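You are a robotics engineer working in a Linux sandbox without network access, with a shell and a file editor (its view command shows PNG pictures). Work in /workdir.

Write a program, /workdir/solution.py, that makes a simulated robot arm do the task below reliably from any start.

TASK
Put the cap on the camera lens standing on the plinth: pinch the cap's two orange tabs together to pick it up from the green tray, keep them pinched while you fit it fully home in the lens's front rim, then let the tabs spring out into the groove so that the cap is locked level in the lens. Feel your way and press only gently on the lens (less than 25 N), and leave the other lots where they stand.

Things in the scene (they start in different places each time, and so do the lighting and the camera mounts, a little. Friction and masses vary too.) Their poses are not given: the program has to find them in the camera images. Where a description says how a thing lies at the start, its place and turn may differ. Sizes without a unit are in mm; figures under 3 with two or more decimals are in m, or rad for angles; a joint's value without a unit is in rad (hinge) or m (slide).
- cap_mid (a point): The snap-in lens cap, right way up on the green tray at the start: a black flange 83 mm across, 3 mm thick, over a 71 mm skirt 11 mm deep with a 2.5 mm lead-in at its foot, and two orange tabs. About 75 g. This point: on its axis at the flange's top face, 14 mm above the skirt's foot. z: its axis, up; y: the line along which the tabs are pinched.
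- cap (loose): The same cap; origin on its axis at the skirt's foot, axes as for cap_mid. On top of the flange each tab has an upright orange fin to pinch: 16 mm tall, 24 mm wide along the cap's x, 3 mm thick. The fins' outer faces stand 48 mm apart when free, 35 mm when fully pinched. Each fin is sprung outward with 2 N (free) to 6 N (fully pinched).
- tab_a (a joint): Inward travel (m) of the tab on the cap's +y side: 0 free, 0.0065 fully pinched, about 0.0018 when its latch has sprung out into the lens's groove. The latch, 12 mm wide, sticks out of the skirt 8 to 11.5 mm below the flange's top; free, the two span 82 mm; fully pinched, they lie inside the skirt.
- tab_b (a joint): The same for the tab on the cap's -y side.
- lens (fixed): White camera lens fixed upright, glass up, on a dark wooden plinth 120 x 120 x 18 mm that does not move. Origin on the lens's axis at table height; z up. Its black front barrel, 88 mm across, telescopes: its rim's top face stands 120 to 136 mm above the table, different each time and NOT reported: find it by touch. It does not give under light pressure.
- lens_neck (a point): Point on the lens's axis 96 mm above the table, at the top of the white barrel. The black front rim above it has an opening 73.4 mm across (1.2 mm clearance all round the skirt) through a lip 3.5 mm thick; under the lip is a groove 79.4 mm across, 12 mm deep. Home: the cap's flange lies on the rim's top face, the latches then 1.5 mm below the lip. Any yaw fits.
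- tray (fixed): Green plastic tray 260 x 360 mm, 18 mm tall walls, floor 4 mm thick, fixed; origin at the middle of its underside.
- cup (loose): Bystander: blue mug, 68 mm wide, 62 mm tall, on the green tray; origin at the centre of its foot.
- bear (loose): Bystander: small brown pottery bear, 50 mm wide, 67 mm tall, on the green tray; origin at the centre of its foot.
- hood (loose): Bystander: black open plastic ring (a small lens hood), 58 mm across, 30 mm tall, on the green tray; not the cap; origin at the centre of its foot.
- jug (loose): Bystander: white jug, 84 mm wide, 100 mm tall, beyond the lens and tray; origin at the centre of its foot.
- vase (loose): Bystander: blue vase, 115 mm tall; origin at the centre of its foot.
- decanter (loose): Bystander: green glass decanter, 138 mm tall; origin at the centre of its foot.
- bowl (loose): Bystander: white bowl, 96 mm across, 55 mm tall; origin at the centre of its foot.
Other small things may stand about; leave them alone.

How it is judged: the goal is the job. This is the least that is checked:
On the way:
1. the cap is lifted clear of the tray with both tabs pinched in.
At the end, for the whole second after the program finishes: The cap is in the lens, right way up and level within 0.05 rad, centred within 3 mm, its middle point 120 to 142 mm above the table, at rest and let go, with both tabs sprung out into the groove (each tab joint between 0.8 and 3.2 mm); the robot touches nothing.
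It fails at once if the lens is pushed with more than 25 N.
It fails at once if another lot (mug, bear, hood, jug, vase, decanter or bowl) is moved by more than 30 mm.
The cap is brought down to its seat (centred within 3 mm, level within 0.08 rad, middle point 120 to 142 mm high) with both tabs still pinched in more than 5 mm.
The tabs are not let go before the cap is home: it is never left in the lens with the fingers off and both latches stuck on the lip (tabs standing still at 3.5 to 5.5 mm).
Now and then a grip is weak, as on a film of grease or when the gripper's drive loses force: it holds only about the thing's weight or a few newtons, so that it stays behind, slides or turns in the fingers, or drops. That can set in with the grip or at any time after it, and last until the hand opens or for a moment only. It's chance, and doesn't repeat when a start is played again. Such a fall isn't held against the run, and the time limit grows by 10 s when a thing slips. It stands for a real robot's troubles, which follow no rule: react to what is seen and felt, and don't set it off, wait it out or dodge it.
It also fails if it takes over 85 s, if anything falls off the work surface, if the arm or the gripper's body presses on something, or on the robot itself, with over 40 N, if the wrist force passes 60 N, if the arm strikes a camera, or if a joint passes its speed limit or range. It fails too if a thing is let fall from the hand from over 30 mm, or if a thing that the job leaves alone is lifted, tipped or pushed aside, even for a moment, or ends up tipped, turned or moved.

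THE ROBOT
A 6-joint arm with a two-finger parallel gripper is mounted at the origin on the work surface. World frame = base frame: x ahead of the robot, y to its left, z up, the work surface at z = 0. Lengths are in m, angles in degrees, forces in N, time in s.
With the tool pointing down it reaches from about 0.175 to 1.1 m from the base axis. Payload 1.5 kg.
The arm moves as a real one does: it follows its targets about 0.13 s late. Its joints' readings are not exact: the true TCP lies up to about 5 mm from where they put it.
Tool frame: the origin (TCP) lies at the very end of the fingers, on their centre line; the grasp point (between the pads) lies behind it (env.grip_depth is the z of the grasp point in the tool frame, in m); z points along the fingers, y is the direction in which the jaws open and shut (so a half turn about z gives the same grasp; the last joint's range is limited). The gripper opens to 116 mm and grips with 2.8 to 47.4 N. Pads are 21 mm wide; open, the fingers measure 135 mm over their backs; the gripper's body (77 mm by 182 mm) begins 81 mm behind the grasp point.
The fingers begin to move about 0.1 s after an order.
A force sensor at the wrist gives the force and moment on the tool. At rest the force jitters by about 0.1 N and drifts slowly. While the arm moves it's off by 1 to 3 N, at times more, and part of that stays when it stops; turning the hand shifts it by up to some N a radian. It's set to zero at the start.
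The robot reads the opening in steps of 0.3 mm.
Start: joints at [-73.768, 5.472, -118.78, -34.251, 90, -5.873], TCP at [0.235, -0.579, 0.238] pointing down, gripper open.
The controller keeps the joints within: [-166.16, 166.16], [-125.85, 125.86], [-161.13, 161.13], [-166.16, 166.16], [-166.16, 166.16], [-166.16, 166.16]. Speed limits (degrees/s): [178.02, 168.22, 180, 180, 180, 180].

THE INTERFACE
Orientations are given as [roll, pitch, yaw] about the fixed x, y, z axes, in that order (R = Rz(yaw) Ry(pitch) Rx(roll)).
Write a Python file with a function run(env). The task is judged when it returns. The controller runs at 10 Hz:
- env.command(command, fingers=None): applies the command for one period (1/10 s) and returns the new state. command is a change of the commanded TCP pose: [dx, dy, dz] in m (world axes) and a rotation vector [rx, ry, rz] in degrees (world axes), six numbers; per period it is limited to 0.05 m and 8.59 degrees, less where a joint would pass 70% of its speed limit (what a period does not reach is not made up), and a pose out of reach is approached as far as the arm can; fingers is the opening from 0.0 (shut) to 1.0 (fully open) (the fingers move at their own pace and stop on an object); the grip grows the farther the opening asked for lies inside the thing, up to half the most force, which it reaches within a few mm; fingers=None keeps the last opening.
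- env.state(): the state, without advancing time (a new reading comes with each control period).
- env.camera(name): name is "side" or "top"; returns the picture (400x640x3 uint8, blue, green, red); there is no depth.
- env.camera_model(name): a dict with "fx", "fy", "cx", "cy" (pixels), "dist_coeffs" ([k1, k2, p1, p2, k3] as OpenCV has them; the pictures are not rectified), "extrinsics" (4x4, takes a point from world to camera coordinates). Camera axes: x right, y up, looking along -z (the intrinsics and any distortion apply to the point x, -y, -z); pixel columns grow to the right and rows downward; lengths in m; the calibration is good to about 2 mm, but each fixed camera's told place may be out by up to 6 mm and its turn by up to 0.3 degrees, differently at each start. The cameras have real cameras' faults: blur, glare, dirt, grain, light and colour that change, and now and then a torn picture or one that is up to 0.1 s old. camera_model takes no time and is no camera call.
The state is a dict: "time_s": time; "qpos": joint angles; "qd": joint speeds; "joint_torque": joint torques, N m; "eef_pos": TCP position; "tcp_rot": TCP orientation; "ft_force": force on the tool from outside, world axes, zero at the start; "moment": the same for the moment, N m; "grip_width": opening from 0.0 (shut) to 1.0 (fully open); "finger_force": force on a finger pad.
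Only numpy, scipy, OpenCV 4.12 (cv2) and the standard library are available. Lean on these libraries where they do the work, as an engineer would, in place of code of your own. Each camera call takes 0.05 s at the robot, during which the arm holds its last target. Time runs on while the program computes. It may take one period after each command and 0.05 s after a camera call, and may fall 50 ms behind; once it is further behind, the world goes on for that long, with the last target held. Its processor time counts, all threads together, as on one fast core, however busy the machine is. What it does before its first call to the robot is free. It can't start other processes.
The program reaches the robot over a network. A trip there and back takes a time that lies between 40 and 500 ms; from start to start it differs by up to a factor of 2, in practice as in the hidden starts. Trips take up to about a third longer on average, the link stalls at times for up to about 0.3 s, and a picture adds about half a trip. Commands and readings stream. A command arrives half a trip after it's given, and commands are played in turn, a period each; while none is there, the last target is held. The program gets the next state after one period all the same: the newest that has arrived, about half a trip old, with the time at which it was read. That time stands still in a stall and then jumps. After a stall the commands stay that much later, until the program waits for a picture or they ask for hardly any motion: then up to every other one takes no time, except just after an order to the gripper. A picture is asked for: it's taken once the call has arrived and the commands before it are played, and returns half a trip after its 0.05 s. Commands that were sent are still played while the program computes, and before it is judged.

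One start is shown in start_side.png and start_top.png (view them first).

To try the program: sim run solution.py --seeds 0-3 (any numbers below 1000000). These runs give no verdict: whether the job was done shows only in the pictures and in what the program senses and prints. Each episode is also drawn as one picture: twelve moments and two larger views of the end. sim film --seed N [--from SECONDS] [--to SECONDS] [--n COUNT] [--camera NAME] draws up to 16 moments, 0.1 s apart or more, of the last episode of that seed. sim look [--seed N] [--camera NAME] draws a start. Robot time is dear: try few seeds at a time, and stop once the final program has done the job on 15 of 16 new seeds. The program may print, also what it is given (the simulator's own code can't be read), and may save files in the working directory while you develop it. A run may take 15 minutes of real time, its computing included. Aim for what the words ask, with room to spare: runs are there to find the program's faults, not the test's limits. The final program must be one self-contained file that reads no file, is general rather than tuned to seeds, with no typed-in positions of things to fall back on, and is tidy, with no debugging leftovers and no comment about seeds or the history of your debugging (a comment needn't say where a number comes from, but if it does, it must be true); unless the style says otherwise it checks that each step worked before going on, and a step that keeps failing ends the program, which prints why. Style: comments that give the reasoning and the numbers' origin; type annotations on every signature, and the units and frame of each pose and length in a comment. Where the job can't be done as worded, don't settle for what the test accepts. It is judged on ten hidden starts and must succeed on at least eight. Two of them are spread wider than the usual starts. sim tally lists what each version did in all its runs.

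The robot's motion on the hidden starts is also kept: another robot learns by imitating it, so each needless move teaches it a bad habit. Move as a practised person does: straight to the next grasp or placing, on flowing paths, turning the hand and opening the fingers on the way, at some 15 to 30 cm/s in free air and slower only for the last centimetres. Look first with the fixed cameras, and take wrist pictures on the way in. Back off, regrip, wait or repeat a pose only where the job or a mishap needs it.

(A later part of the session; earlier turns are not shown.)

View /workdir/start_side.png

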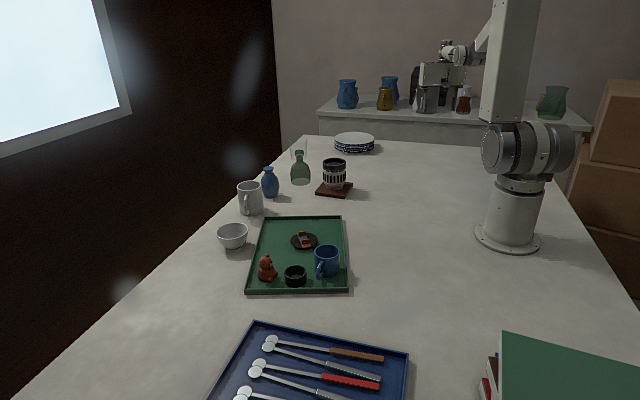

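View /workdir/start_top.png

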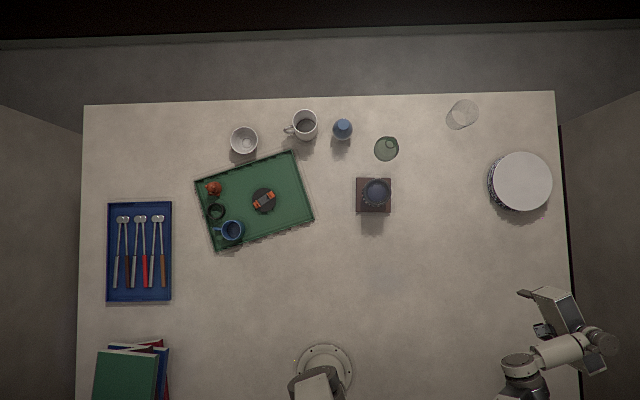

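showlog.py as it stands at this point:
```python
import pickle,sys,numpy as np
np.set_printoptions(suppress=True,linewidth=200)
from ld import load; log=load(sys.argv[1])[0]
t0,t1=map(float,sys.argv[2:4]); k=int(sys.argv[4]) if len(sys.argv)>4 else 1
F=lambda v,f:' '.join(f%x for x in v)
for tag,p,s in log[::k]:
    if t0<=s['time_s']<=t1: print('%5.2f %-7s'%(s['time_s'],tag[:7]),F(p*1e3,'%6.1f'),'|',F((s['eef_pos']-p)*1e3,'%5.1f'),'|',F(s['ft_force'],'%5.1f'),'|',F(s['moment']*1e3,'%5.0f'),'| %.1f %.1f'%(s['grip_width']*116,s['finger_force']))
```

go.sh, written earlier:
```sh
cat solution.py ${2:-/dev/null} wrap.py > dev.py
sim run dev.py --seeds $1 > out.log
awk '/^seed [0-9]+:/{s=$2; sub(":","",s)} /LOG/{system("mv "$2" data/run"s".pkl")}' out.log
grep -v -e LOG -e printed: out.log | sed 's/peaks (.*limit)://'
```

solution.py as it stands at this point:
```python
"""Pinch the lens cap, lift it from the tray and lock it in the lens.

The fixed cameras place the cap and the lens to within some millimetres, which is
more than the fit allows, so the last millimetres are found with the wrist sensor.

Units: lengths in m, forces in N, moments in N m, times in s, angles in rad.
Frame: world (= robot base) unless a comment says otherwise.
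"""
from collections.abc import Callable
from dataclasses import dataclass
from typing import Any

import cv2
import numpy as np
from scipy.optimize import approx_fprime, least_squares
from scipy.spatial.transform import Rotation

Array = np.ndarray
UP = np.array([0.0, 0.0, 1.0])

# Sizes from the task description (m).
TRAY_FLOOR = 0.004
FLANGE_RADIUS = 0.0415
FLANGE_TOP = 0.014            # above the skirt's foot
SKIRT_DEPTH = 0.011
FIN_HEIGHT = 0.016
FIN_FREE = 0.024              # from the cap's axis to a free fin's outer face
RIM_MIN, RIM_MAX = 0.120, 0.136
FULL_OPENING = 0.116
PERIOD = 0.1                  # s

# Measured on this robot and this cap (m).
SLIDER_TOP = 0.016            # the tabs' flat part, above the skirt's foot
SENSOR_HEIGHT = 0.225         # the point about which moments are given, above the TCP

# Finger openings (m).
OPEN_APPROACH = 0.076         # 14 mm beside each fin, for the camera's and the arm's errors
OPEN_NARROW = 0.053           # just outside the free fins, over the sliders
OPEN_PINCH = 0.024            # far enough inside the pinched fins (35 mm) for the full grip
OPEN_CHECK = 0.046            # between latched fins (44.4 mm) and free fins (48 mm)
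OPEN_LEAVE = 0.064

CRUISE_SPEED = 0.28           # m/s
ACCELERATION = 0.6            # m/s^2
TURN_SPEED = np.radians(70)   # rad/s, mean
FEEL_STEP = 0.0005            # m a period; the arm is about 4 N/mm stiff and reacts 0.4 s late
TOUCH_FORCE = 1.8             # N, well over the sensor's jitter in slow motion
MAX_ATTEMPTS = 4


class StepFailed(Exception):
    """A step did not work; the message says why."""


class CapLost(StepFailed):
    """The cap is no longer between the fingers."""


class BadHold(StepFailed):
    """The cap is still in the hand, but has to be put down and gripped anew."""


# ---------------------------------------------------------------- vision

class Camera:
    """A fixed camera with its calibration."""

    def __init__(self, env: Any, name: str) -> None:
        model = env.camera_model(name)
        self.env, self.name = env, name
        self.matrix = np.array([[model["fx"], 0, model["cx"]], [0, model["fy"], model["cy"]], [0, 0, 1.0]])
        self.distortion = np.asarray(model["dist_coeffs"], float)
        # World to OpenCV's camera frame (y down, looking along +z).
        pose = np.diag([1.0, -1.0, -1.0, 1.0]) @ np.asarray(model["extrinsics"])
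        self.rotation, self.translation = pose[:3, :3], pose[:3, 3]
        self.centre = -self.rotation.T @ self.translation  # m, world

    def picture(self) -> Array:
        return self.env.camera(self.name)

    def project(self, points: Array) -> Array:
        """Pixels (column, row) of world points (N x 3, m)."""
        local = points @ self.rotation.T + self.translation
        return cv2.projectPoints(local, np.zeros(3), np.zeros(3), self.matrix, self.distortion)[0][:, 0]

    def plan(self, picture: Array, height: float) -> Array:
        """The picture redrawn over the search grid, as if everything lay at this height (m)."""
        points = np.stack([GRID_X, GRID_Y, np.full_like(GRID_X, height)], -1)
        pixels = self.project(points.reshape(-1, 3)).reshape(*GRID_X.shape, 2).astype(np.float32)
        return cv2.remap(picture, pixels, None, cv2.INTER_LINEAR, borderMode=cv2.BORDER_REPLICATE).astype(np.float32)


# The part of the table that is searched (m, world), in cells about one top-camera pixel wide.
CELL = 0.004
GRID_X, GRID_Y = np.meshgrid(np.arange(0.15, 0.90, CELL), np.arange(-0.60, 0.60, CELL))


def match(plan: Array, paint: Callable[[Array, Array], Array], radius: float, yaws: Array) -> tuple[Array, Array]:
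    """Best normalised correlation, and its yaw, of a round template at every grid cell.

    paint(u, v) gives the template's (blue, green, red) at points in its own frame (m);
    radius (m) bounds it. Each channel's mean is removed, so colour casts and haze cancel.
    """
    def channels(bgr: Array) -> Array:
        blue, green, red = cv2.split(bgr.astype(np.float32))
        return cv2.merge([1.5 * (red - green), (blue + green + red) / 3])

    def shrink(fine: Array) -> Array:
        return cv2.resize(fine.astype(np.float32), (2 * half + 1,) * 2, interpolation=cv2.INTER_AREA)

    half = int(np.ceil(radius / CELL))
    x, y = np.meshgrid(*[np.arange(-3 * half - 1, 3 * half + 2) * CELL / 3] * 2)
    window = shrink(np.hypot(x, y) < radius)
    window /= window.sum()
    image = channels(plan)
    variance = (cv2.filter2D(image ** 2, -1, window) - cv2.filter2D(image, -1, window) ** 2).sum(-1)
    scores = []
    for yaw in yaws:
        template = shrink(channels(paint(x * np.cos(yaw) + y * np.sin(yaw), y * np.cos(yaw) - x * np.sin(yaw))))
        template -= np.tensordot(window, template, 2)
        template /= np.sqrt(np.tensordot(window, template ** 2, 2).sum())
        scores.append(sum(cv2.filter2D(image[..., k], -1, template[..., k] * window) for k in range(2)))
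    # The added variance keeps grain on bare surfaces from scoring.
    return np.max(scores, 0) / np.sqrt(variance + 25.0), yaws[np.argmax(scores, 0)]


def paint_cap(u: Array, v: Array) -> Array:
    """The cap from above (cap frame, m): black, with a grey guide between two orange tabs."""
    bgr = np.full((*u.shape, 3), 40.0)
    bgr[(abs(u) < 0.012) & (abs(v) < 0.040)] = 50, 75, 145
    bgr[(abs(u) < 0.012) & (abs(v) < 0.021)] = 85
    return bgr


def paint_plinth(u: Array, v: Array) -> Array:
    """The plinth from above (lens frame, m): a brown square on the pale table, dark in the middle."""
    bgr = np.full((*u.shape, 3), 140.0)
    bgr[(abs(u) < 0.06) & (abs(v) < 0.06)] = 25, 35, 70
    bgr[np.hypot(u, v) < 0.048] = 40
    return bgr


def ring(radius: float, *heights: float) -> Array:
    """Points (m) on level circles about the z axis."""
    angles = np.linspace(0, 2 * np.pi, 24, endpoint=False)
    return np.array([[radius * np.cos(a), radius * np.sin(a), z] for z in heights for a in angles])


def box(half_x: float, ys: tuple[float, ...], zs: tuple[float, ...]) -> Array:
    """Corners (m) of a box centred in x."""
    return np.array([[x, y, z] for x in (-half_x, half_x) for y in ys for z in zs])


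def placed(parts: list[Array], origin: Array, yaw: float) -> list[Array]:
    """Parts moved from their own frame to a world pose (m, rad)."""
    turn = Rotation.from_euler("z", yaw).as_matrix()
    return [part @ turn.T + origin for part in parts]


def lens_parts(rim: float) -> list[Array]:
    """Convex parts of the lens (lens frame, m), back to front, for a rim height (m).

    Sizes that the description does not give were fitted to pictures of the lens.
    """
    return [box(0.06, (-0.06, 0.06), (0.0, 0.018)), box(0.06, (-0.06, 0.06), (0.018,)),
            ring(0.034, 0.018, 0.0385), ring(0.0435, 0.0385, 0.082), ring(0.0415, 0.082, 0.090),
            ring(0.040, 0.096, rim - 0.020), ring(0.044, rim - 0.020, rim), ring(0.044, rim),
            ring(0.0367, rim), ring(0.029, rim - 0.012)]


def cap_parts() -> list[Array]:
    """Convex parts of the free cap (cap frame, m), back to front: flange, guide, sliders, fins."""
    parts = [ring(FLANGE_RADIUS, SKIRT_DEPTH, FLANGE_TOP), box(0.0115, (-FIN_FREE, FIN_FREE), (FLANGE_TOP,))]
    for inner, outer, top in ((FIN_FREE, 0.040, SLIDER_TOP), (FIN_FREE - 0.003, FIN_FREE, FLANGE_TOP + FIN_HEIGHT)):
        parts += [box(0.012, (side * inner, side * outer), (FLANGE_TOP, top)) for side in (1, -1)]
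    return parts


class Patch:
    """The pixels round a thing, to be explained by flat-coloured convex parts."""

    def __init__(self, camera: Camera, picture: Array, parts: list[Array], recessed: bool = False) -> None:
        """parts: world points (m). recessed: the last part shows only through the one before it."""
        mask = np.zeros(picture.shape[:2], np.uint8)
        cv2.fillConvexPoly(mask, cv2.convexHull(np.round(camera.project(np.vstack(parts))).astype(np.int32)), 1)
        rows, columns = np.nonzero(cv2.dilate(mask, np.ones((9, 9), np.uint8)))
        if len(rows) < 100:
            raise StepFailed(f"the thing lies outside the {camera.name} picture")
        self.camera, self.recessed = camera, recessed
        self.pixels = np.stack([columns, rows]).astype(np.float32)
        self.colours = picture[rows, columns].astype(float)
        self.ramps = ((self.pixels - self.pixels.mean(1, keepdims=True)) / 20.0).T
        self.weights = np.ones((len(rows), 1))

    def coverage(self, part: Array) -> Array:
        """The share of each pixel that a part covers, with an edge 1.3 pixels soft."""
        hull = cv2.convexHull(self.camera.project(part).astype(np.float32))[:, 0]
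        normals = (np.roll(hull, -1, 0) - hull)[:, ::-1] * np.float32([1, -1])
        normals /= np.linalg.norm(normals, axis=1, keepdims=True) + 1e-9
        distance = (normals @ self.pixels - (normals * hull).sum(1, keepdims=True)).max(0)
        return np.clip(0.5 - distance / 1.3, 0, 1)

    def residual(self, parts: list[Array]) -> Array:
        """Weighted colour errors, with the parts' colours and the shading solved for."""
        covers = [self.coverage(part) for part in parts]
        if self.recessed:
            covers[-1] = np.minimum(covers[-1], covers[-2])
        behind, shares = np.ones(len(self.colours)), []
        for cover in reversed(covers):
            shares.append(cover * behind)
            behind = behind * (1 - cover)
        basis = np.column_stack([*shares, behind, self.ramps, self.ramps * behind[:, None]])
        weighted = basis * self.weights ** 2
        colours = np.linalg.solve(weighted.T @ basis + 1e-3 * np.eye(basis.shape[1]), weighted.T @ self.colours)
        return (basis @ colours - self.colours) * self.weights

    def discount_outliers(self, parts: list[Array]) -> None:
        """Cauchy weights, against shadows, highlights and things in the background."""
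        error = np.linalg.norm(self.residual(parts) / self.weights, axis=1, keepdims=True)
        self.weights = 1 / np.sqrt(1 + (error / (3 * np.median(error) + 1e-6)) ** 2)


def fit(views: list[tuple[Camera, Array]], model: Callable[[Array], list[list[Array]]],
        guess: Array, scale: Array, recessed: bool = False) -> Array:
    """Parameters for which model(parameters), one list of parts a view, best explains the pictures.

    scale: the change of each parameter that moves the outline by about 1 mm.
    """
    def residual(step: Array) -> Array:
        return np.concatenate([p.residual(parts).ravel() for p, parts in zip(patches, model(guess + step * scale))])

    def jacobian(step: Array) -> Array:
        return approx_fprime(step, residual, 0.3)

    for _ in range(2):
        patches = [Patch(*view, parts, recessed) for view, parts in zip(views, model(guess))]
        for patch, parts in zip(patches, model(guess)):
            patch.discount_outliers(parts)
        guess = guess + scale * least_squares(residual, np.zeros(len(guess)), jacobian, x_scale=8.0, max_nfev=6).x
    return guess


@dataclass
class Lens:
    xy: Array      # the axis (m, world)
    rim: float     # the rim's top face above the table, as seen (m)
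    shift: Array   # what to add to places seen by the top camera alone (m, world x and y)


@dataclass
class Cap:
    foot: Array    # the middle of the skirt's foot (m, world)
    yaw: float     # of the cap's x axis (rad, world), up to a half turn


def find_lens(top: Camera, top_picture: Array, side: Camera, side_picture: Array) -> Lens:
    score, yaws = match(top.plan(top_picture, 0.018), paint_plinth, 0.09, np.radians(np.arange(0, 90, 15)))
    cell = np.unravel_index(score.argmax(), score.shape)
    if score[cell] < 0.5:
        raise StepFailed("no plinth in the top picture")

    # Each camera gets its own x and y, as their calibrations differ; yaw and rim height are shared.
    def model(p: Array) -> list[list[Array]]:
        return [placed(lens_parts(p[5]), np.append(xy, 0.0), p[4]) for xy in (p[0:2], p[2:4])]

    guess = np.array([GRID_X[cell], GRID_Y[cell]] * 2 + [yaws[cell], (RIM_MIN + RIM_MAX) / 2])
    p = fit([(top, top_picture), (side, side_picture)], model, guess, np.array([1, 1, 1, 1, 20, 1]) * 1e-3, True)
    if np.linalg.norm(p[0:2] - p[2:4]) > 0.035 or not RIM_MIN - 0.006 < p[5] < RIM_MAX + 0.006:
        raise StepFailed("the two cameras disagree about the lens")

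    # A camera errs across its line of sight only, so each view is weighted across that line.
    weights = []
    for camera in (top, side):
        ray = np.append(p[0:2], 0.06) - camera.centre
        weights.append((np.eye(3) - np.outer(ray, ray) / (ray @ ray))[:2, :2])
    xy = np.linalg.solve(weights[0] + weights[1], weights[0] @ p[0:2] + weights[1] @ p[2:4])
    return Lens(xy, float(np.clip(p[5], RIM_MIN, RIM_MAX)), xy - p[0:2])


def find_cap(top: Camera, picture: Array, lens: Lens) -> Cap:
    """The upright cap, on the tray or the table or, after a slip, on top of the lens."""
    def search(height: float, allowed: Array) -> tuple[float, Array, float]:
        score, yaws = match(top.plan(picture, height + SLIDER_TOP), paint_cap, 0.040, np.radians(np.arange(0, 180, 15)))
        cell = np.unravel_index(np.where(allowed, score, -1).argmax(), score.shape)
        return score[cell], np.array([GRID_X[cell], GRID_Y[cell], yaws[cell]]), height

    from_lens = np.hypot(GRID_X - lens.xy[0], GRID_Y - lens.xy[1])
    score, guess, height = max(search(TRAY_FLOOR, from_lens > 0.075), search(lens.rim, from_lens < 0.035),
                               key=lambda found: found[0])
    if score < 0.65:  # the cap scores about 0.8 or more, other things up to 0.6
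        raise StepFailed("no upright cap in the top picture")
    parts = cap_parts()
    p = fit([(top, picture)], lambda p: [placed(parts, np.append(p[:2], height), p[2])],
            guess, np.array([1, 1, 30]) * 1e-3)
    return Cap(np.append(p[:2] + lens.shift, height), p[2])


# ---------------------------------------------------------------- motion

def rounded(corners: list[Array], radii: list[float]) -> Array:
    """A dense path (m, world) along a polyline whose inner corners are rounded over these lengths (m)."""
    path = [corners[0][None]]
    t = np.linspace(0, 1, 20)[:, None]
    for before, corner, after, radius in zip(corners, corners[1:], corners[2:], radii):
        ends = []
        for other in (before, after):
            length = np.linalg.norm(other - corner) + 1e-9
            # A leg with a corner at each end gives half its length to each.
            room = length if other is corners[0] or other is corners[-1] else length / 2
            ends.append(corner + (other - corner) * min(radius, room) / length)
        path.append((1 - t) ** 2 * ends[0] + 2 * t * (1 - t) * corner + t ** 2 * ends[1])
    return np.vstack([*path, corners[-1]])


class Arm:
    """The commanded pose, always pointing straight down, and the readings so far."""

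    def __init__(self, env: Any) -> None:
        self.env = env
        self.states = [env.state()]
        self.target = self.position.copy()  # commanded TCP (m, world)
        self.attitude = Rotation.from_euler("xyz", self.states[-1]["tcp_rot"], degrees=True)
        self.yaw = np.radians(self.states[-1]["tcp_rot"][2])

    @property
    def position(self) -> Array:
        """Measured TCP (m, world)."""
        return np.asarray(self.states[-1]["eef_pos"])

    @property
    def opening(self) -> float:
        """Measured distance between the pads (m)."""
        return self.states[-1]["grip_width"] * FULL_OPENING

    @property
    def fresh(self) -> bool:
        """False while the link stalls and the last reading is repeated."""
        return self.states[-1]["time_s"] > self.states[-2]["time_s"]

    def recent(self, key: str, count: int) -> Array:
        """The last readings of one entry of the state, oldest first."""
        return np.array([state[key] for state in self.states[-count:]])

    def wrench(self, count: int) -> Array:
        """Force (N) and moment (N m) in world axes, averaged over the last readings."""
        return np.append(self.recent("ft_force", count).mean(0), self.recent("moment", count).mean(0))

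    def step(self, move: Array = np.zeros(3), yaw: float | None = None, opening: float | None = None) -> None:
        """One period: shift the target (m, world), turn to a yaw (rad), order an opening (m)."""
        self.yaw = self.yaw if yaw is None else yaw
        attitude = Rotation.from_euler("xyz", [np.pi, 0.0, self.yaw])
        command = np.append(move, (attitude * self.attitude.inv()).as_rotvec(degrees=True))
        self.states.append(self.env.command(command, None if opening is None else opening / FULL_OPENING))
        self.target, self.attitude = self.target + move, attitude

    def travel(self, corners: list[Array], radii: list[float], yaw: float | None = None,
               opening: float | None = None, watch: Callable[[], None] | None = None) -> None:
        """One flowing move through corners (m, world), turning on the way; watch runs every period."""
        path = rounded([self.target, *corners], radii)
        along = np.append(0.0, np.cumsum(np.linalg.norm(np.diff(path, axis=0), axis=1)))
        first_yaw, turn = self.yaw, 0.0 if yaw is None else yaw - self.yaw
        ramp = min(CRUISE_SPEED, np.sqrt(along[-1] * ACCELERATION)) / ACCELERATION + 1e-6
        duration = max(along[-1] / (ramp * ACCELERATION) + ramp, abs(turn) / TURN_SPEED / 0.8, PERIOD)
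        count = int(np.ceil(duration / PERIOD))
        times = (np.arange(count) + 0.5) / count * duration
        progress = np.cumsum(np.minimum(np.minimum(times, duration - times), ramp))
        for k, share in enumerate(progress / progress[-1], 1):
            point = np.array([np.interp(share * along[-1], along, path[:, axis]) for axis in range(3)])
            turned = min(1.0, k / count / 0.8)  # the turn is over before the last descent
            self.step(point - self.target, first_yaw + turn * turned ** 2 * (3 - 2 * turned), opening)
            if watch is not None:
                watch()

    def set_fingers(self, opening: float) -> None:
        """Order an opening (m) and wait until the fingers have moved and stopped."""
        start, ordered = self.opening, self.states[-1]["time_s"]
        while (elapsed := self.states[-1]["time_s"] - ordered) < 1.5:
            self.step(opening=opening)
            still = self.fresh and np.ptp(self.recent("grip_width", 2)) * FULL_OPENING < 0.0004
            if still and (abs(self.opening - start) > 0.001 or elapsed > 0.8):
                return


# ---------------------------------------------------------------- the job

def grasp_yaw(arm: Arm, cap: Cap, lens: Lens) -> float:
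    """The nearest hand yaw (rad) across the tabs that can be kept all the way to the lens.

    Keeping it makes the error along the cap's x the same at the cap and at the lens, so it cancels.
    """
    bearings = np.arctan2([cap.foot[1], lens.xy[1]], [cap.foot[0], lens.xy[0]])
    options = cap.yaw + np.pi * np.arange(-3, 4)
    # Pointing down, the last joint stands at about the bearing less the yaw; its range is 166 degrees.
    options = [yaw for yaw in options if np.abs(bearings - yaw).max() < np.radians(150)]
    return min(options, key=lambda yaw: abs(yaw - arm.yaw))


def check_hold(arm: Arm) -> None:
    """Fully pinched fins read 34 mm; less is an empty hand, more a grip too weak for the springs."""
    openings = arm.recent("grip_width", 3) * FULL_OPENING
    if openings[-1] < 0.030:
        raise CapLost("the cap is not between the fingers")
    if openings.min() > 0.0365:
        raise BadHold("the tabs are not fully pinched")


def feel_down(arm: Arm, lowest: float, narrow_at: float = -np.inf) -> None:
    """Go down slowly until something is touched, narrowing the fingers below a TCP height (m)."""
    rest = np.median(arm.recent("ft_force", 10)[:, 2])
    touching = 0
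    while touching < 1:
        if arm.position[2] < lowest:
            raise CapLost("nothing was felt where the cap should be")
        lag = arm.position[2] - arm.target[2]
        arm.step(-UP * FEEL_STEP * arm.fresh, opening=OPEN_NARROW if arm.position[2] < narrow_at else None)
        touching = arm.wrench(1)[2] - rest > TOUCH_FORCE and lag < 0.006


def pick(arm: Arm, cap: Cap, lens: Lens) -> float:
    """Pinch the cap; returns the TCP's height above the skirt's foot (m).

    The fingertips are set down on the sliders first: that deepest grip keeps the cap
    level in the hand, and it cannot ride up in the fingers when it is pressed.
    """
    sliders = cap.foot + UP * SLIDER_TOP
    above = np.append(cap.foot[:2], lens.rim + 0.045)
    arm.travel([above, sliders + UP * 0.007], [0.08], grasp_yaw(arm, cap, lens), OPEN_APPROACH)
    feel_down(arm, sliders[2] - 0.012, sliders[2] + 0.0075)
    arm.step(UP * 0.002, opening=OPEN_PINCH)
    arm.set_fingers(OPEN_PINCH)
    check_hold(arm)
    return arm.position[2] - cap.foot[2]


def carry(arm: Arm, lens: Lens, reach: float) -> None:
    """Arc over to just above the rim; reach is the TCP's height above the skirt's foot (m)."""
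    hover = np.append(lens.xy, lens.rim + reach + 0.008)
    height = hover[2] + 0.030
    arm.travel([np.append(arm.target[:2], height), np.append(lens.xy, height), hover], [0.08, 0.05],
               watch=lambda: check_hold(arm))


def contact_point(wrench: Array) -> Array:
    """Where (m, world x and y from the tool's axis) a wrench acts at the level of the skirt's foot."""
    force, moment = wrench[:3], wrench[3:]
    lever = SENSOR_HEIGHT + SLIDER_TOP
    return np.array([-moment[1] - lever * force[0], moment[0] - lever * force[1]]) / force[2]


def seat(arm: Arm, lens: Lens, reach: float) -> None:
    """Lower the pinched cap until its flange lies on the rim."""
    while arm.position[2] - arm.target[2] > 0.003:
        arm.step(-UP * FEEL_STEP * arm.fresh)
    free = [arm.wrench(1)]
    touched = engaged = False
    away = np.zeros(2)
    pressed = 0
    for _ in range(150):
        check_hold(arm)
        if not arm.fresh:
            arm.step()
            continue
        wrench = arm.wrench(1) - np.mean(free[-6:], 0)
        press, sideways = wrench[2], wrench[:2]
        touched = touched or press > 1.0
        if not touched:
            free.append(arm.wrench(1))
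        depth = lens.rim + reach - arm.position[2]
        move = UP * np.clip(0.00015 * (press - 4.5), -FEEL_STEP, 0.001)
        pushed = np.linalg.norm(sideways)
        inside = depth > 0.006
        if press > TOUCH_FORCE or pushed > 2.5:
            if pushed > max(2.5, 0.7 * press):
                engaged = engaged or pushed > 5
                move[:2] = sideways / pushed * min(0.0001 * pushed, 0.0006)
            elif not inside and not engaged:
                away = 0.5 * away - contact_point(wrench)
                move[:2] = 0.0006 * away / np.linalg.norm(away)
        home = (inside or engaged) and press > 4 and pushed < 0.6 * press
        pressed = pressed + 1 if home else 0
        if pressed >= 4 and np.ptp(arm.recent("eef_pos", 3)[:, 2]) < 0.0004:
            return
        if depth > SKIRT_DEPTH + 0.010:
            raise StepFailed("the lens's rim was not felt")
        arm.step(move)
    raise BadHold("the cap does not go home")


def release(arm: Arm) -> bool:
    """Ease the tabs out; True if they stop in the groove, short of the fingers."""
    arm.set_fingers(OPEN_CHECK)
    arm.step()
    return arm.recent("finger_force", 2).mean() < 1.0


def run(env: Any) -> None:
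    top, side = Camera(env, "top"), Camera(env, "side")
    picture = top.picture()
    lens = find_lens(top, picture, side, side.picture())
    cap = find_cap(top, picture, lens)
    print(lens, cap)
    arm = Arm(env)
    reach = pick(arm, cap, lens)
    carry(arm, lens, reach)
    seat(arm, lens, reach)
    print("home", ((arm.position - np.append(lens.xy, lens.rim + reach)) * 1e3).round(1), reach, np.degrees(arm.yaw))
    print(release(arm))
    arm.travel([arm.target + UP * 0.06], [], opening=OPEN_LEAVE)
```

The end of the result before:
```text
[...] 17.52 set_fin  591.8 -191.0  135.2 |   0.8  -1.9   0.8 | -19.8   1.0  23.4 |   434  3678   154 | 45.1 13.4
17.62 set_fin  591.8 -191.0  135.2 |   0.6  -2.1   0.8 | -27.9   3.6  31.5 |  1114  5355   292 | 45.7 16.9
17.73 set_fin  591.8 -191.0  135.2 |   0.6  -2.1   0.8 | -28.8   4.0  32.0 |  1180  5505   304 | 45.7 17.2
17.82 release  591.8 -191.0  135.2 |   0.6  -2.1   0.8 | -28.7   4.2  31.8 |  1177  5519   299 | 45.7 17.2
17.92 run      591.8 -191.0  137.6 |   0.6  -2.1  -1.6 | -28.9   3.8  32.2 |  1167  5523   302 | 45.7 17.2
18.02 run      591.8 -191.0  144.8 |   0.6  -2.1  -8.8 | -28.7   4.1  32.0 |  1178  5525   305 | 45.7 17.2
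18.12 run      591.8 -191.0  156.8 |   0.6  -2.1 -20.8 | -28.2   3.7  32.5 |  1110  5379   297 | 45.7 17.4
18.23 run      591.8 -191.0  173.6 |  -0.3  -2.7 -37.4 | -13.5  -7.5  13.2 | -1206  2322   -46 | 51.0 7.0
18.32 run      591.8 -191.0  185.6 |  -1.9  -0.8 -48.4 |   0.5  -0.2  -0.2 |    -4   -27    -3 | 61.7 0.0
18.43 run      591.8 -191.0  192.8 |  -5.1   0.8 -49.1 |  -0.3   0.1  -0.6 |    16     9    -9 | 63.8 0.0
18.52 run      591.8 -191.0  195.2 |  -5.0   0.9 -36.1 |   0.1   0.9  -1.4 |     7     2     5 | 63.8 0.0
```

```bash
cd /workdir; python3 - <<'E'
s=open('solution.py').read()
i=s.index('def feel_down')
s=s[:i]+'''def creep_down(arm: Arm, opening: float | None = None) -> None:
    """One period of slow descent. The target never leads the arm far, which bounds the force of a contact."""
    lead = arm.position[2] - arm.target[2]
    arm.step(-UP * np.clip(MAX_LEAD - lead, 0.0, FEEL_STEP) * arm.fresh, opening=opening)


def pick(arm: Arm, cap: Cap, lens: Lens) -> float:
    sliders = cap.foot + UP * SLIDER_TOP
    above = np.append(cap.foot[:2], lens.rim + 0.045)
    arm.travel([above, sliders + UP * 0.006], [0.08], grasp_yaw(arm, cap, lens), OPEN_APPROACH)
    rest = np.median(arm.recent("ft_force", 10)[:, 2])
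    while arm.wrench(1)[2] - rest < TOUCH_FORCE or arm.position[2] - arm.target[2] > 0.006:
        creep_down(arm, OPEN_NARROW if arm.position[2] < sliders[2] + 0.0075 else None)
    touch = arm.position[2]
    arm.step(UP * (touch + 0.0035 - arm.target[2]))
    for _ in range(15):
        if arm.position[2] > touch + 0.001:
            break
        arm.step()
    arm.set_fingers(OPEN_PINCH)
    print('touch %.1f grasp %.1f' % (touch * 1e3, arm.position[2] * 1e3))
    check_hold(arm)
    return arm.position[2] - cap.foot[2]


def carry(arm: Arm, lens: Lens, reach: float) -> None:
    """Arc over to just above the rim; reach is the TCP's height above the skirt's foot (m)."""
    hover = np.append(lens.xy, lens.rim + reach + 0.020)
    height = hover[2] + 0.020
    arm.travel([np.append(arm.target[:2], height), np.append(lens.xy, height), hover], [0.08, 0.05],
               watch=lambda: check_hold(arm))
    arm.step()
    arm.step()
    arm.env.camera("side")
    arm.step()
    arm.env.camera("top")
    arm.travel([hover - UP * 0.011], [])


def contact_point(wrench: Array) -> Array:
    """Where (m, world x and y from the tool's axis) a wrench acts at the level of the skirt's foot."""
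    force, moment = wrench[:3], wrench[3:]
    return np.array([-moment[1] - SENSOR_HEIGHT * force[0], moment[0] - SENSOR_HEIGHT * force[1]]) / force[2]


def seat(arm: Arm, rim_level: float) -> None:
    """Lower the pinched cap until its flange lies on the rim.

    rim_level: the TCP height (m) at which the skirt's foot is expected to reach the rim.
    """
    while arm.position[2] - arm.target[2] > 0.004:
        creep_down(arm)
    free = [arm.wrench(1)]
    touched = False
    limit = 3.0
    for _ in range(10):
        while True:
            creep_down(arm)
            check_hold(arm)
            force = (arm.wrench(1) - np.mean(free[-8:], 0))[:3]
            touched = touched or np.linalg.norm(force) > 1.3 and len(free) > 3
            if not touched:
                free.append(arm.wrench(1))
            if force[2] > limit or np.linalg.norm(force[:2]) > 6:
                break
            if arm.position[2] < rim_level - SKIRT_DEPTH - 0.016:
                raise StepFailed("the lens's rim was not felt")
        arm.step(UP * (arm.position[2] - 0.0005 - arm.target[2]))
        for _ in range(3):
            arm.step()
        wrench = arm.wrench(2) - np.mean(free[-8:], 0)
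        press, sideways = wrench[2], np.linalg.norm(wrench[:2])
        depth = rim_level - arm.position[2]
        print(' t %.1f' % arm.states[-1]['time_s'], 'depth %.1f' % (depth * 1e3), wrench[:3].round(1), (contact_point(wrench) * 1e3).round(), (arm.position * 1e3).round(1))
        limit = 3.0
        if depth > 0.005 and press - 0.6 * sideways > 2.0:
            if press > 6:
                return
            limit = press + 1.5
        elif sideways > 0.55 * press:
            arm.step(np.append(0.002 * wrench[:2] / sideways, 0.0))
            for _ in range(4):
                arm.step()
            limit = max(3.0, (arm.wrench(1) - np.mean(free[-8:], 0))[2] + 1.5)
        else:
            rim_level = arm.position[2]
            spot = contact_point(wrench)
            goal = arm.position - np.append(0.0055 * spot / np.linalg.norm(spot), -0.003)
            arm.step(UP * (goal[2] + 0.001 - arm.target[2]))
            arm.step()
            arm.travel([goal], [])
            for _ in range(3):
                arm.step()
            arm.step(-UP * 0.001)
    raise BadHold("the cap does not go home")


def release(arm: Arm) -> bool:
    for opening in np.r_[np.arange(0.034, 0.0505, 0.002), [0.05] * 4]:
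        arm.step(opening=opening)


def run(env: Any) -> None:
    top, side = Camera(env, "top"), Camera(env, "side")
    picture = top.picture()
    lens = find_lens(top, picture, side, side.picture())
    cap = find_cap(top, picture, lens)
    arm = Arm(env)
    reach = pick(arm, cap, lens)
    carry(arm, lens, reach)
    seat(arm, lens.rim + reach)
    print("home", ((arm.position - np.append(lens.xy, lens.rim + reach)) * 1e3).round(1), lens.rim, np.degrees(arm.yaw))
    release(arm)
    arm.travel([arm.target + UP * 0.06], [], opening=OPEN_LEAVE)
    env.camera("side")
'''
s=s.replace("FEEL_STEP = 0.0005 ","MAX_LEAD = 0.003\nFEEL_STEP = 0.0004 ").replace("SENSOR_HEIGHT = 0.225","SENSOR_HEIGHT = 0.243")
open('solution.py','w').write(s)
E
bash go.sh 2-5;  python3 showlog.py data/run3.pkl 9 30
```

```text
seed 2: ran (24.62 s, 0.54 s of it while the program computed)
   {'wrist_N': 19.5, 'joint_speed': 0.27}
    touch 20.5 grasp 25.4
     t 15.2 depth -2.9 [-2.5  0.6  8.8] [27.  1.] [ 599.3 -190.8  151.7]
     t 20.7 depth 10.9 [-10.8   2.3  16. ] [16. -5.] [ 594.6 -191.8  140.8]
    home [-3.7 -2.2 -8. ] 0.12745449471199422 -69.27158201358168
seed 3: ran (23.32 s, 0.53 s of it while the program computed)
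   {'wrist_N': 12.31, 'joint_speed': 0.35}
    touch 20.8 grasp 25.1
     t 14.5 depth -0.9 [-2.8 -0.5  7.9] [ 25. -22.] [417.4 289.5 151. ]
     t 19.6 depth 10.5 [-1.2 -2.2 13. ] [-1. 18.] [414.  293.1 140.5]
    home [-2.3  3.6 -9.6] 0.12898937673559563 54.687936814905676
seed 4: stopped at 85.00 s: out of time (85.0 s, 0.53 s of it while the program computed)
   {'wrist_N': 11.97, 'joint_speed': 0.21}
    touch 21.0 grasp 25.4
     t 17.1 depth 0.4 [-1.6  1.1  7.8] [-27.   9.] [ 577.2 -295.2  153.6]
     t 20.0 depth 1.2 [-7.2  2.4  8.1] [37. -6.] [ 583.5 -298.1  152.4]
     t 21.0 depth 1.2 [-7.4  2.4  8. ] [44. -7.] [ 583.5 -298.1  152.4]
     t 22.8 depth 1.1 [ 2.8 -1.8  2.8] [-38.  32.] [ 579.3 -296.2  152.6]
     t 23.8 depth 1.2 [ 6.1 -3.4  4.8] [-35.  25.] [ 579.1 -296.2  152.5]
     t 25.2 depth 4.0 [ 7.  -8.3  1.5] [-54.  58.] [ 579.7 -296.9  149.6]
     t 27.0 depth 6.6 [-7.3  3.4  1.6] [ 97. -50.] [ 582.2 -299.   147. ]
     t 28.0 depth 6.6 [-8.4  4.2  0.6] [ 253. -217.] [ 582.3 -299.1  147.1]
     t 29.0 depth 6.9 [-7.1  3.1  1.9] [ 72. -28.] [ 582.2 -299.   146.8]
seed 5: ran (19.44 s, 0.49 s of it while the program computed)
   {'wrist_N': 15.91, 'joint_speed': 0.27}
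    touch 20.5 grasp 24.8
     t 15.8 depth 7.3 [-7.8  0.1 14.1] [ 5. 10.] [568.4 100.7 143. ]
    home [ 1.  -0.1 -7.3] 0.1294540193393598 32.53280588396876
seed 2 drawn, picture: /workdir/pics/film_36_2.png
seed 3 drawn, picture: /workdir/pics/film_36_3.png
seed 4 drawn, picture: /workdir/pics/film_36_4.png
seed 5 drawn, picture: /workdir/pics/film_36_5.png
4 run
 9.03 carry    425.7  114.8  190.0 |   5.8 -83.6   3.2 |   0.4   0.5  -1.5 |     6    -2   -14 | 36.3 22.7
 9.13 carry    424.2  142.4  190.0 |   4.4 -83.6   3.1 |  -0.0  -0.3  -1.6 |    22   -15     2 | 36.3 22.7
 9.24 carry    422.8  170.0  190.0 |   0.5 -81.5   0.6 |  -0.9  -0.2  -1.2 |    24    19    -3 | 36.3 22.7
 9.34 carry    421.3  197.6  190.0 |  -1.5 -82.0  -1.0 |  -1.3  -0.6  -1.0 |    17    28    -8 | 36.3 22.7
 9.44 carry    419.8  225.3  190.0 |  -1.2 -82.3  -0.7 |  -1.0  -0.4  -0.8 |    25    10     1 | 36.3 22.7
 9.54 carry    418.4  251.6  189.7 |  -1.0 -81.4  -0.1 |  -0.3  -0.7  -0.7 |    21    -2     1 | 36.3 22.7
 9.64 carry    417.3  271.8  186.7 |  -1.4 -74.3   2.9 |  -0.9   0.2  -0.9 |    23     2    -3 | 36.3 22.7
 9.74 carry    416.6  284.8  180.4 |  -2.1 -60.3   9.3 |  -0.1  -0.6  -0.5 |    34     0    -2 | 36.3 22.7
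 9.84 carry    416.4  289.1  172.9 |  -2.9 -39.7  16.2 |  -0.5  -0.3  -0.6 |    61     8    -3 | 36.3 22.7
 9.94 carry    416.4  289.5  170.0 |  -3.6 -20.4  16.3 |  -0.5  -0.1  -0.2 |    74    -1    -7 | 36.3 22.7
10.04 carry    416.4  289.5  170.0 |  -3.3  -7.8  10.6 |  -0.7   0.9  -1.0 |    92    20     3 | 36.3 22.7
10.13 carry    416.4  289.5  170.0 |  -2.8  -3.0   4.0 |  -0.9   0.2  -1.0 |    56     2    -2 | 36.3 22.7
10.55 carry    416.4  289.5  170.0 |   0.4  -1.0   1.4 |  -0.7  -0.2  -1.0 |    19    -0    -4 | 36.3 22.7
10.95 carry    416.4  289.5  167.8 |  -0.0  -0.4   2.9 |  -0.7  -0.0  -1.2 |    22     7    -7 | 36.3 22.7
11.04 carry    416.4  289.5  161.2 |  -0.0  -0.4   9.5 |  -0.6  -0.3  -0.9 |    26    13    -3 | 36.3 22.7
11.15 carry    416.4  289.5  159.0 |   0.4  -0.2  11.5 |  -0.4  -0.5  -0.8 |     9    11     1 | 36.3 22.7
11.24 creep_d  416.4  289.5  159.0 |   1.8   0.5  10.1 |  -0.9  -0.1  -0.7 |    12    14    -4 | 36.3 22.7
11.35 creep_d  416.4  289.5  159.0 |   3.5   1.3   6.2 |  -0.6   0.1  -1.1 |    23     7     1 | 36.3 22.7
11.44 creep_d  416.4  289.5  159.0 |   3.3   1.2   3.6 |  -0.6   0.0  -1.3 |    36    -0    -2 | 36.3 22.7
11.54 creep_d  416.4  289.5  159.0 |   1.9   0.5   2.0 |  -0.7  -0.3  -0.9 |    16    19    -5 | 36.3 22.7
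11.65 creep_d  416.4  289.5  158.6 |   0.9  -0.0   1.4 |  -0.5  -0.2  -1.0 |    25     9   -12 | 36.3 22.7
11.75 creep_d  416.4  289.5  158.2 |   0.5  -0.2   1.5 |  -0.6  -0.3  -1.2 |    26    10    -8 | 36.3 22.7
11.84 creep_d  416.4  289.5  157.8 |   0.4  -0.3   1.7 |  -0.6  -0.0  -1.3 |    20     3    -3 | 36.3 22.7
11.94 creep_d  416.4  289.5  157.4 |   0.3  -0.3   2.0 |  -0.7  -0.0  -1.0 |    26    -6    -1 | 36.3 22.7
12.05 creep_d  416.4  289.5  157.0 |   0.3  -0.3   2.4 |  -0.5  -0.3  -1.2 |    21     7    -1 | 36.3 22.7
12.15 creep_d  416.4  289.5  156.6 |   0.3  -0.3   2.8 |  -0.6  -0.2  -0.9 |    15    16     7 | 36.3 22.7
12.25 creep_d  416.4  289.5  156.4 |   0.4  -0.3   2.7 |  -0.3  -0.3  -0.9 |    14    14    -2 | 36.3 22.7
12.35 creep_d  416.4  289.5  156.1 |   0.2  -0.4   2.2 |  -0.4  -0.1  -0.9 |    19    11     4 | 36.3 22.7
12.45 creep_d  416.4  289.5  155.7 |   0.1  -0.4   1.9 |  -0.5  -0.4  -0.9 |    23    19     2 | 36.3 22.7
12.55 creep_d  416.4  289.5  155.3 |   0.1  -0.4   1.9 |  -0.7  -0.3  -0.9 |    24     4    -5 | 36.3 22.7
12.65 creep_d  416.4  289.5  154.9 |   0.1  -0.4   2.0 |  -0.5  -0.2  -1.1 |    34     9    -2 | 36.3 22.7
12.75 creep_d  416.4  289.5  154.5 |   0.1  -0.4   2.0 |  -0.5  -0.6  -0.9 |    19     2    -6 | 36.3 22.7
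12.85 creep_d  416.4  289.5  154.1 |   0.1  -0.4   2.0 |  -0.5  -0.3  -1.1 |    25    10     2 | 36.3 22.7
12.95 creep_d  416.4  289.5  153.7 |   0.1  -0.4   1.9 |  -0.4  -0.1  -1.2 |    28    10   -13 | 36.3 22.7
13.04 creep_d  416.4  289.5  153.3 |   0.1  -0.4   2.0 |  -0.5  -0.1  -0.9 |    22     0    -2 | 36.3 22.7
13.15 creep_d  416.4  289.5  152.9 |   0.1  -0.4   1.9 |  -0.4  -0.2  -1.1 |    25     8    -6 | 36.3 22.7
13.25 creep_d  416.4  289.5  152.5 |   0.1  -0.4   1.9 |  -0.4  -0.2  -0.9 |    15    10    -5 | 36.3 22.7
13.35 creep_d  416.4  289.5  152.1 |   0.1  -0.4   1.9 |  -0.4  -0.3  -0.7 |    29     8     1 | 36.3 22.7
13.44 creep_d  416.4  289.5  151.7 |   0.1  -0.4   2.0 |  -0.3  -0.1  -1.0 |    26     4    -2 | 36.3 22.7
13.54 creep_d  416.4  289.5  151.3 |   0.1  -0.4   2.0 |  -0.7  -0.1  -1.2 |    29     4    -5 | 36.3 22.7
13.65 creep_d  416.4  289.5  150.9 |   0.1  -0.4   1.9 |  -0.1   0.1  -1.1 |    32     7    -1 | 36.3 22.7
13.75 creep_d  416.4  289.5  150.5 |   0.1  -0.4   1.9 |  -0.6  -0.3  -0.7 |    27     9     7 | 36.3 22.7
13.85 creep_d  416.4  289.5  150.1 |   0.1  -0.4   1.9 |  -0.6  -0.4  -0.9 |    24     8     3 | 36.3 22.7
13.94 creep_d  416.4  289.5  149.7 |   0.1  -0.4   2.0 |  -0.7  -0.2  -0.9 |    28     7    -3 | 36.3 22.7
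14.04 creep_d  416.4  289.5  149.3 |   0.2  -0.4   2.1 |  -1.1  -0.2   0.6 |   -32    87    -5 | 36.3 22.7
14.15 creep_d  416.4  289.5  148.9 |   0.5  -0.2   2.3 |  -1.6  -0.4   2.3 |  -123   178   -22 | 36.3 22.7
14.25 seat     416.4  289.5  150.8 |   0.7  -0.1   0.4 |  -2.2  -0.4   4.2 |  -182   288   -47 | 36.3 22.7
14.35 seat     416.4  289.5  150.8 |   0.9   0.0   0.2 |  -2.9  -1.1   6.6 |  -269   437   -57 | 36.3 22.7
14.44 seat     416.4  289.5  150.8 |   1.0   0.0   0.2 |  -3.2  -0.7   7.1 |  -284   480   -53 | 36.3 22.7
14.54 seat     416.4  289.5  150.8 |   1.0   0.0   0.2 |  -3.3  -0.8   6.9 |  -283   483   -56 | 36.3 22.7
14.63 seat     416.4  289.5  155.0 |   1.0   0.0  -4.0 |  -3.3  -0.8   7.2 |  -290   476   -54 | 36.3 22.7
14.75 seat     416.4  289.5  155.0 |   1.0   0.0  -4.0 |  -3.2  -0.7   6.9 |  -289   474   -63 | 36.3 22.7
14.84 seat     414.8  291.3  154.5 |   2.5  -1.8  -3.4 |  -2.7  -0.9   5.2 |  -266   319   -57 | 36.3 22.7
14.94 seat     413.2  293.1  154.0 |   2.7  -4.4  -2.5 |  -0.6  -0.1  -0.9 |    17   -14    -0 | 36.3 22.7
15.04 seat     413.2  293.1  154.0 |   2.0  -4.7  -1.6 |  -0.6  -0.8  -0.9 |    -2   -10     6 | 36.3 22.7
15.14 seat     413.2  293.1  154.0 |   1.3  -3.5  -0.8 |  -0.3  -0.1  -0.8 |    11     7     2 | 36.3 22.7
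15.25 seat     413.2  293.1  154.0 |   0.1  -1.7  -0.4 |  -0.7   0.0  -0.9 |    28     6     8 | 36.3 22.7
15.34 seat     413.2  293.1  153.0 |  -0.2  -1.0   0.9 |  -0.5  -0.2  -0.8 |    31    10    -2 | 36.3 22.7
15.45 creep_d  413.2  293.1  152.6 |  -0.4  -0.9   1.4 |  -0.7  -0.3  -1.0 |    18    10    -3 | 36.3 22.7
15.54 creep_d  413.2  293.1  152.2 |  -0.5  -1.0   1.8 |  -0.2  -0.4  -1.1 |    21     4    -5 | 36.3 22.7
15.65 creep_d  413.2  293.1  151.8 |  -0.5  -0.9   2.2 |  -0.1  -0.2  -1.1 |    21     0     1 | 36.3 22.7
15.75 creep_d  413.2  293.1  151.4 |  -0.5  -0.9   2.6 |  -0.3  -0.4  -1.1 |    21    11    -2 | 36.3 22.7
15.85 creep_d  413.2  293.1  151.0 |  -0.5  -0.9   3.0 |  -0.5  -0.3  -1.2 |    11    19     5 | 36.3 22.7
15.95 creep_d  413.2  293.1  150.9 |   0.1  -0.5   3.2 |  -0.3  -0.3  -0.7 |    16   -17    -4 | 36.3 22.7
16.05 creep_d  413.2  293.1  150.9 |   0.2  -0.4   2.3 |  -0.5  -0.4  -1.3 |    21     6    -2 | 36.3 22.7
16.15 creep_d  413.2  293.1  150.5 |   0.3  -0.3   2.0 |  -0.4  -0.2  -1.1 |    22     8    -0 | 36.3 22.7
16.24 creep_d  413.2  293.1  150.1 |   0.4  -0.3   2.0 |  -0.2  -0.2  -1.1 |    15     2   -12 | 36.3 22.7
16.34 creep_d  413.2  293.1  149.7 |   0.5  -0.2   2.3 |  -0.6  -0.3  -1.1 |    21     9    -1 | 36.3 22.7
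16.45 creep_d  413.2  293.1  149.3 |   0.6  -0.1   2.5 |  -0.5  -0.2  -0.8 |    18    14    -7 | 36.3 22.7
16.55 creep_d  413.2  293.1  148.9 |   0.8  -0.1   2.6 |  -0.5  -0.3  -1.0 |    23     7    -0 | 36.3 22.7
16.65 creep_d  413.2  293.1  148.5 |   0.9   0.0   2.7 |  -0.7  -0.2  -0.9 |    26     7    -7 | 36.3 22.7
16.75 creep_d  413.2  293.1  148.2 |   1.1   0.1   2.7 |  -0.6  -0.3  -1.0 |    31    12    -5 | 36.3 22.7
16.85 creep_d  413.2  293.1  148.0 |   1.2   0.2   2.7 |  -0.6  -0.3  -1.1 |    15    13    -4 | 36.3 22.7
16.94 creep_d  413.2  293.1  147.7 |   1.0   0.0   2.4 |  -0.8   0.4  -0.9 |    33     1     1 | 36.3 22.7
17.05 creep_d  413.2  293.1  147.3 |   0.4  -0.3   2.0 |   0.1   0.2  -0.3 |    61  -122    -7 | 36.3 22.6
17.14 creep_d  413.2  293.1  146.9 |   0.5  -0.2   2.2 |   0.2   0.3  -0.4 |    53  -111    -6 | 36.3 22.6
17.24 creep_d  413.2  293.1  146.5 |   0.6  -0.2   2.4 |   0.5  -0.1   0.2 |    65  -157    -3 | 36.3 22.6
17.35 creep_d  413.2  293.1  146.1 |   0.7  -0.1   2.5 |   1.1   0.1   0.9 |    94  -254     4 | 36.3 22.6
17.45 creep_d  413.2  293.1  145.7 |   0.4  -0.3   2.2 |   1.2   0.3  -0.5 |   169  -364    -5 | 36.3 22.6
17.54 creep_d  413.2  293.1  145.3 |   0.4  -0.3   2.2 |   1.3   0.4  -0.3 |   150  -388    -1 | 36.3 22.6
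17.65 creep_d  413.2  293.1  144.9 |   0.3  -0.3   2.1 |   1.8   0.5  -0.3 |   178  -427    -3 | 36.3 22.6
17.75 creep_d  413.2  293.1  144.5 |   0.3  -0.3   2.1 |   1.8   0.5  -0.1 |   193  -459    -5 | 36.3 22.6
17.85 creep_d  413.2  293.1  144.1 |   0.3  -0.3   2.1 |   1.9   0.9   0.2 |   201  -509    -8 | 36.3 22.6
17.95 creep_d  413.2  293.1  143.7 |   0.3  -0.3   2.1 |   1.9   0.8   0.0 |   219  -545   -14 | 36.3 22.6
18.05 creep_d  413.2  293.1  143.3 |   0.3  -0.3   2.1 |   2.0   0.7  -0.0 |   224  -574    -5 | 36.3 22.5
18.15 creep_d  413.2  293.1  142.9 |   0.3  -0.3   2.1 |   2.4   0.6   0.4 |   230  -600    -6 | 36.3 22.5
18.25 creep_d  413.2  293.1  142.5 |   0.3  -0.3   2.1 |   2.7   0.6   0.2 |   244  -635   -11 | 36.3 22.5
18.35 creep_d  413.2  293.1  142.1 |   0.3  -0.3   2.1 |   2.7   1.0   0.5 |   250  -669    -1 | 36.3 22.5
18.45 creep_d  413.2  293.1  141.7 |   0.3  -0.3   2.1 |   2.9   1.0   0.2 |   263  -705    -7 | 36.3 22.5
18.55 creep_d  413.2  293.1  141.3 |   0.3  -0.3   2.1 |   3.1   0.9   0.1 |   261  -731   -14 | 36.3 22.5
18.64 creep_d  413.2  293.1  140.9 |   0.3  -0.3   2.2 |   3.1   0.9   0.4 |   283  -766    -8 | 36.3 22.5
18.75 creep_d  413.2  293.1  140.5 |   0.3  -0.3   2.1 |   3.3   1.0   0.4 |   292  -807   -15 | 36.3 22.5
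18.85 creep_d  413.2  293.1  140.1 |   0.3  -0.3   2.1 |   3.4   1.0   0.5 |   314  -844    -4 | 36.3 22.5
18.94 creep_d  413.2  293.1  139.7 |   0.3  -0.3   2.2 |   3.8   1.1   0.9 |   319  -875    -6 | 36.3 22.5
19.04 creep_d  413.2  293.1  139.3 |   0.3  -0.3   2.2 |   3.8   1.2   0.7 |   326  -910   -22 | 36.3 22.5
19.14 creep_d  413.2  293.1  138.9 |   0.4  -0.3   2.2 |   4.0   1.2   0.7 |   345  -964   -10 | 36.3 22.5
19.25 creep_d  413.2  293.1  138.5 |   0.5  -0.2   2.3 |   4.0   0.9   2.4 |   327  -916   -11 | 36.3 22.5
19.34 seat     413.2  293.1  140.3 |   0.6  -0.2   0.3 |   2.7  -0.4   5.4 |   176  -619    -5 | 36.3 22.6
19.45 seat     413.2  293.1  140.3 |   0.8  -0.1   0.2 |  -1.2  -2.3  11.5 |  -217   193    -4 | 36.6 22.8
19.55 seat     413.2  293.1  140.3 |   0.8  -0.1   0.1 |  -1.5  -2.4  11.9 |  -270   308    -4 | 36.6 22.8
19.64 seat     413.2  293.1  140.3 |   0.8  -0.1   0.1 |  -1.8  -2.4  12.3 |  -271   303    -4 | 36.6 22.8
19.75 release  413.2  293.1  140.3 |   0.8  -0.1   0.1 |  -1.7  -2.2  12.1 |  -272   299    -4 | 36.6 22.8
19.85 release  413.2  293.1  140.3 |   0.8  -0.1   0.1 |  -1.6  -2.6  12.0 |  -271   300    -5 | 36.6 22.8
19.95 release  413.2  293.1  140.3 |   0.8  -0.1   0.1 |  -1.6  -2.4  12.0 |  -259   305     0 | 36.6 22.8
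20.05 release  413.2  293.1  140.3 |   0.8  -0.1   0.1 |  -1.5  -2.4  11.9 |  -247   278    -3 | 36.6 22.4
20.15 release  413.2  293.1  140.3 |   0.7  -0.1   0.1 |   0.8  -0.5   5.0 |   131  -269   -63 | 37.2 9.6
20.25 release  413.2  293.1  140.3 |   0.6  -0.2  -0.1 |   0.3   0.6   4.3 |   281  -144    49 | 39.1 5.6
20.35 release  413.2  293.1  140.3 |   0.5  -0.2  -0.1 |  -0.1   0.6   4.7 |   224  -145    70 | 41.0 4.9
20.44 release  413.2  293.1  140.3 |   0.4  -0.2  -0.2 |   0.4   0.8   6.2 |   299  -210    84 | 42.6 4.3
20.54 release  413.2  293.1  140.3 |   0.4  -0.2  -0.2 |   0.8   0.7   5.1 |   213  -217    78 | 44.8 3.7
20.65 release  413.2  293.1  140.3 |   0.3  -0.7  -0.4 |   2.9  -1.2   2.6 |  -217  -786    62 | 46.9 1.6
20.74 release  413.2  293.1  140.3 |  -0.1  -0.9  -0.7 |   2.4  -0.8   2.0 |  -122  -742    62 | 48.5 1.4
20.85 release  413.2  293.1  140.3 |  -0.7  -1.1  -1.2 |   0.4  -0.3   0.3 |    10  -200    25 | 49.8 0.3
20.95 release  413.2  293.1  140.3 |  -0.7  -1.1  -0.9 |   0.0  -0.4  -0.4 |   -20   -61     4 | 50.1 0.2
21.05 run      413.2  293.1  142.7 |  -0.6  -1.1  -2.7 |  -0.3  -0.5  -0.4 |    -4   -19     6 | 50.1 0.1
21.15 run      413.2  293.1  149.9 |  -0.5  -1.0  -9.6 |  -0.4  -0.3  -0.3 |     9    -5     1 | 50.1 0.0
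21.25 run      413.2  293.1  161.9 |  -0.7  -1.1 -21.2 |  -0.4  -0.3  -0.3 |    15     2    -5 | 51.6 0.0
21.34 run      413.2  293.1  178.7 |  -1.9  -1.8 -36.3 |  -0.4  -0.1  -1.1 |    35    -8     4 | 60.4 0.0
21.45 run      413.2  293.1  190.7 |  -4.5  -3.1 -42.6 |  -1.0   0.2  -0.8 |    12    11     6 | 63.5 0.0
21.54 run      413.2  293.1  197.9 |  -4.8  -3.3 -38.8 |  -1.5  -0.0  -1.0 |    16     5    -8 | 63.8 0.0
21.65 run      413.2  293.1  200.3 |  -3.5  -2.6 -23.8 |  -0.5  -0.2  -0.1 |    28    -1    10 | 63.8 0.0
```

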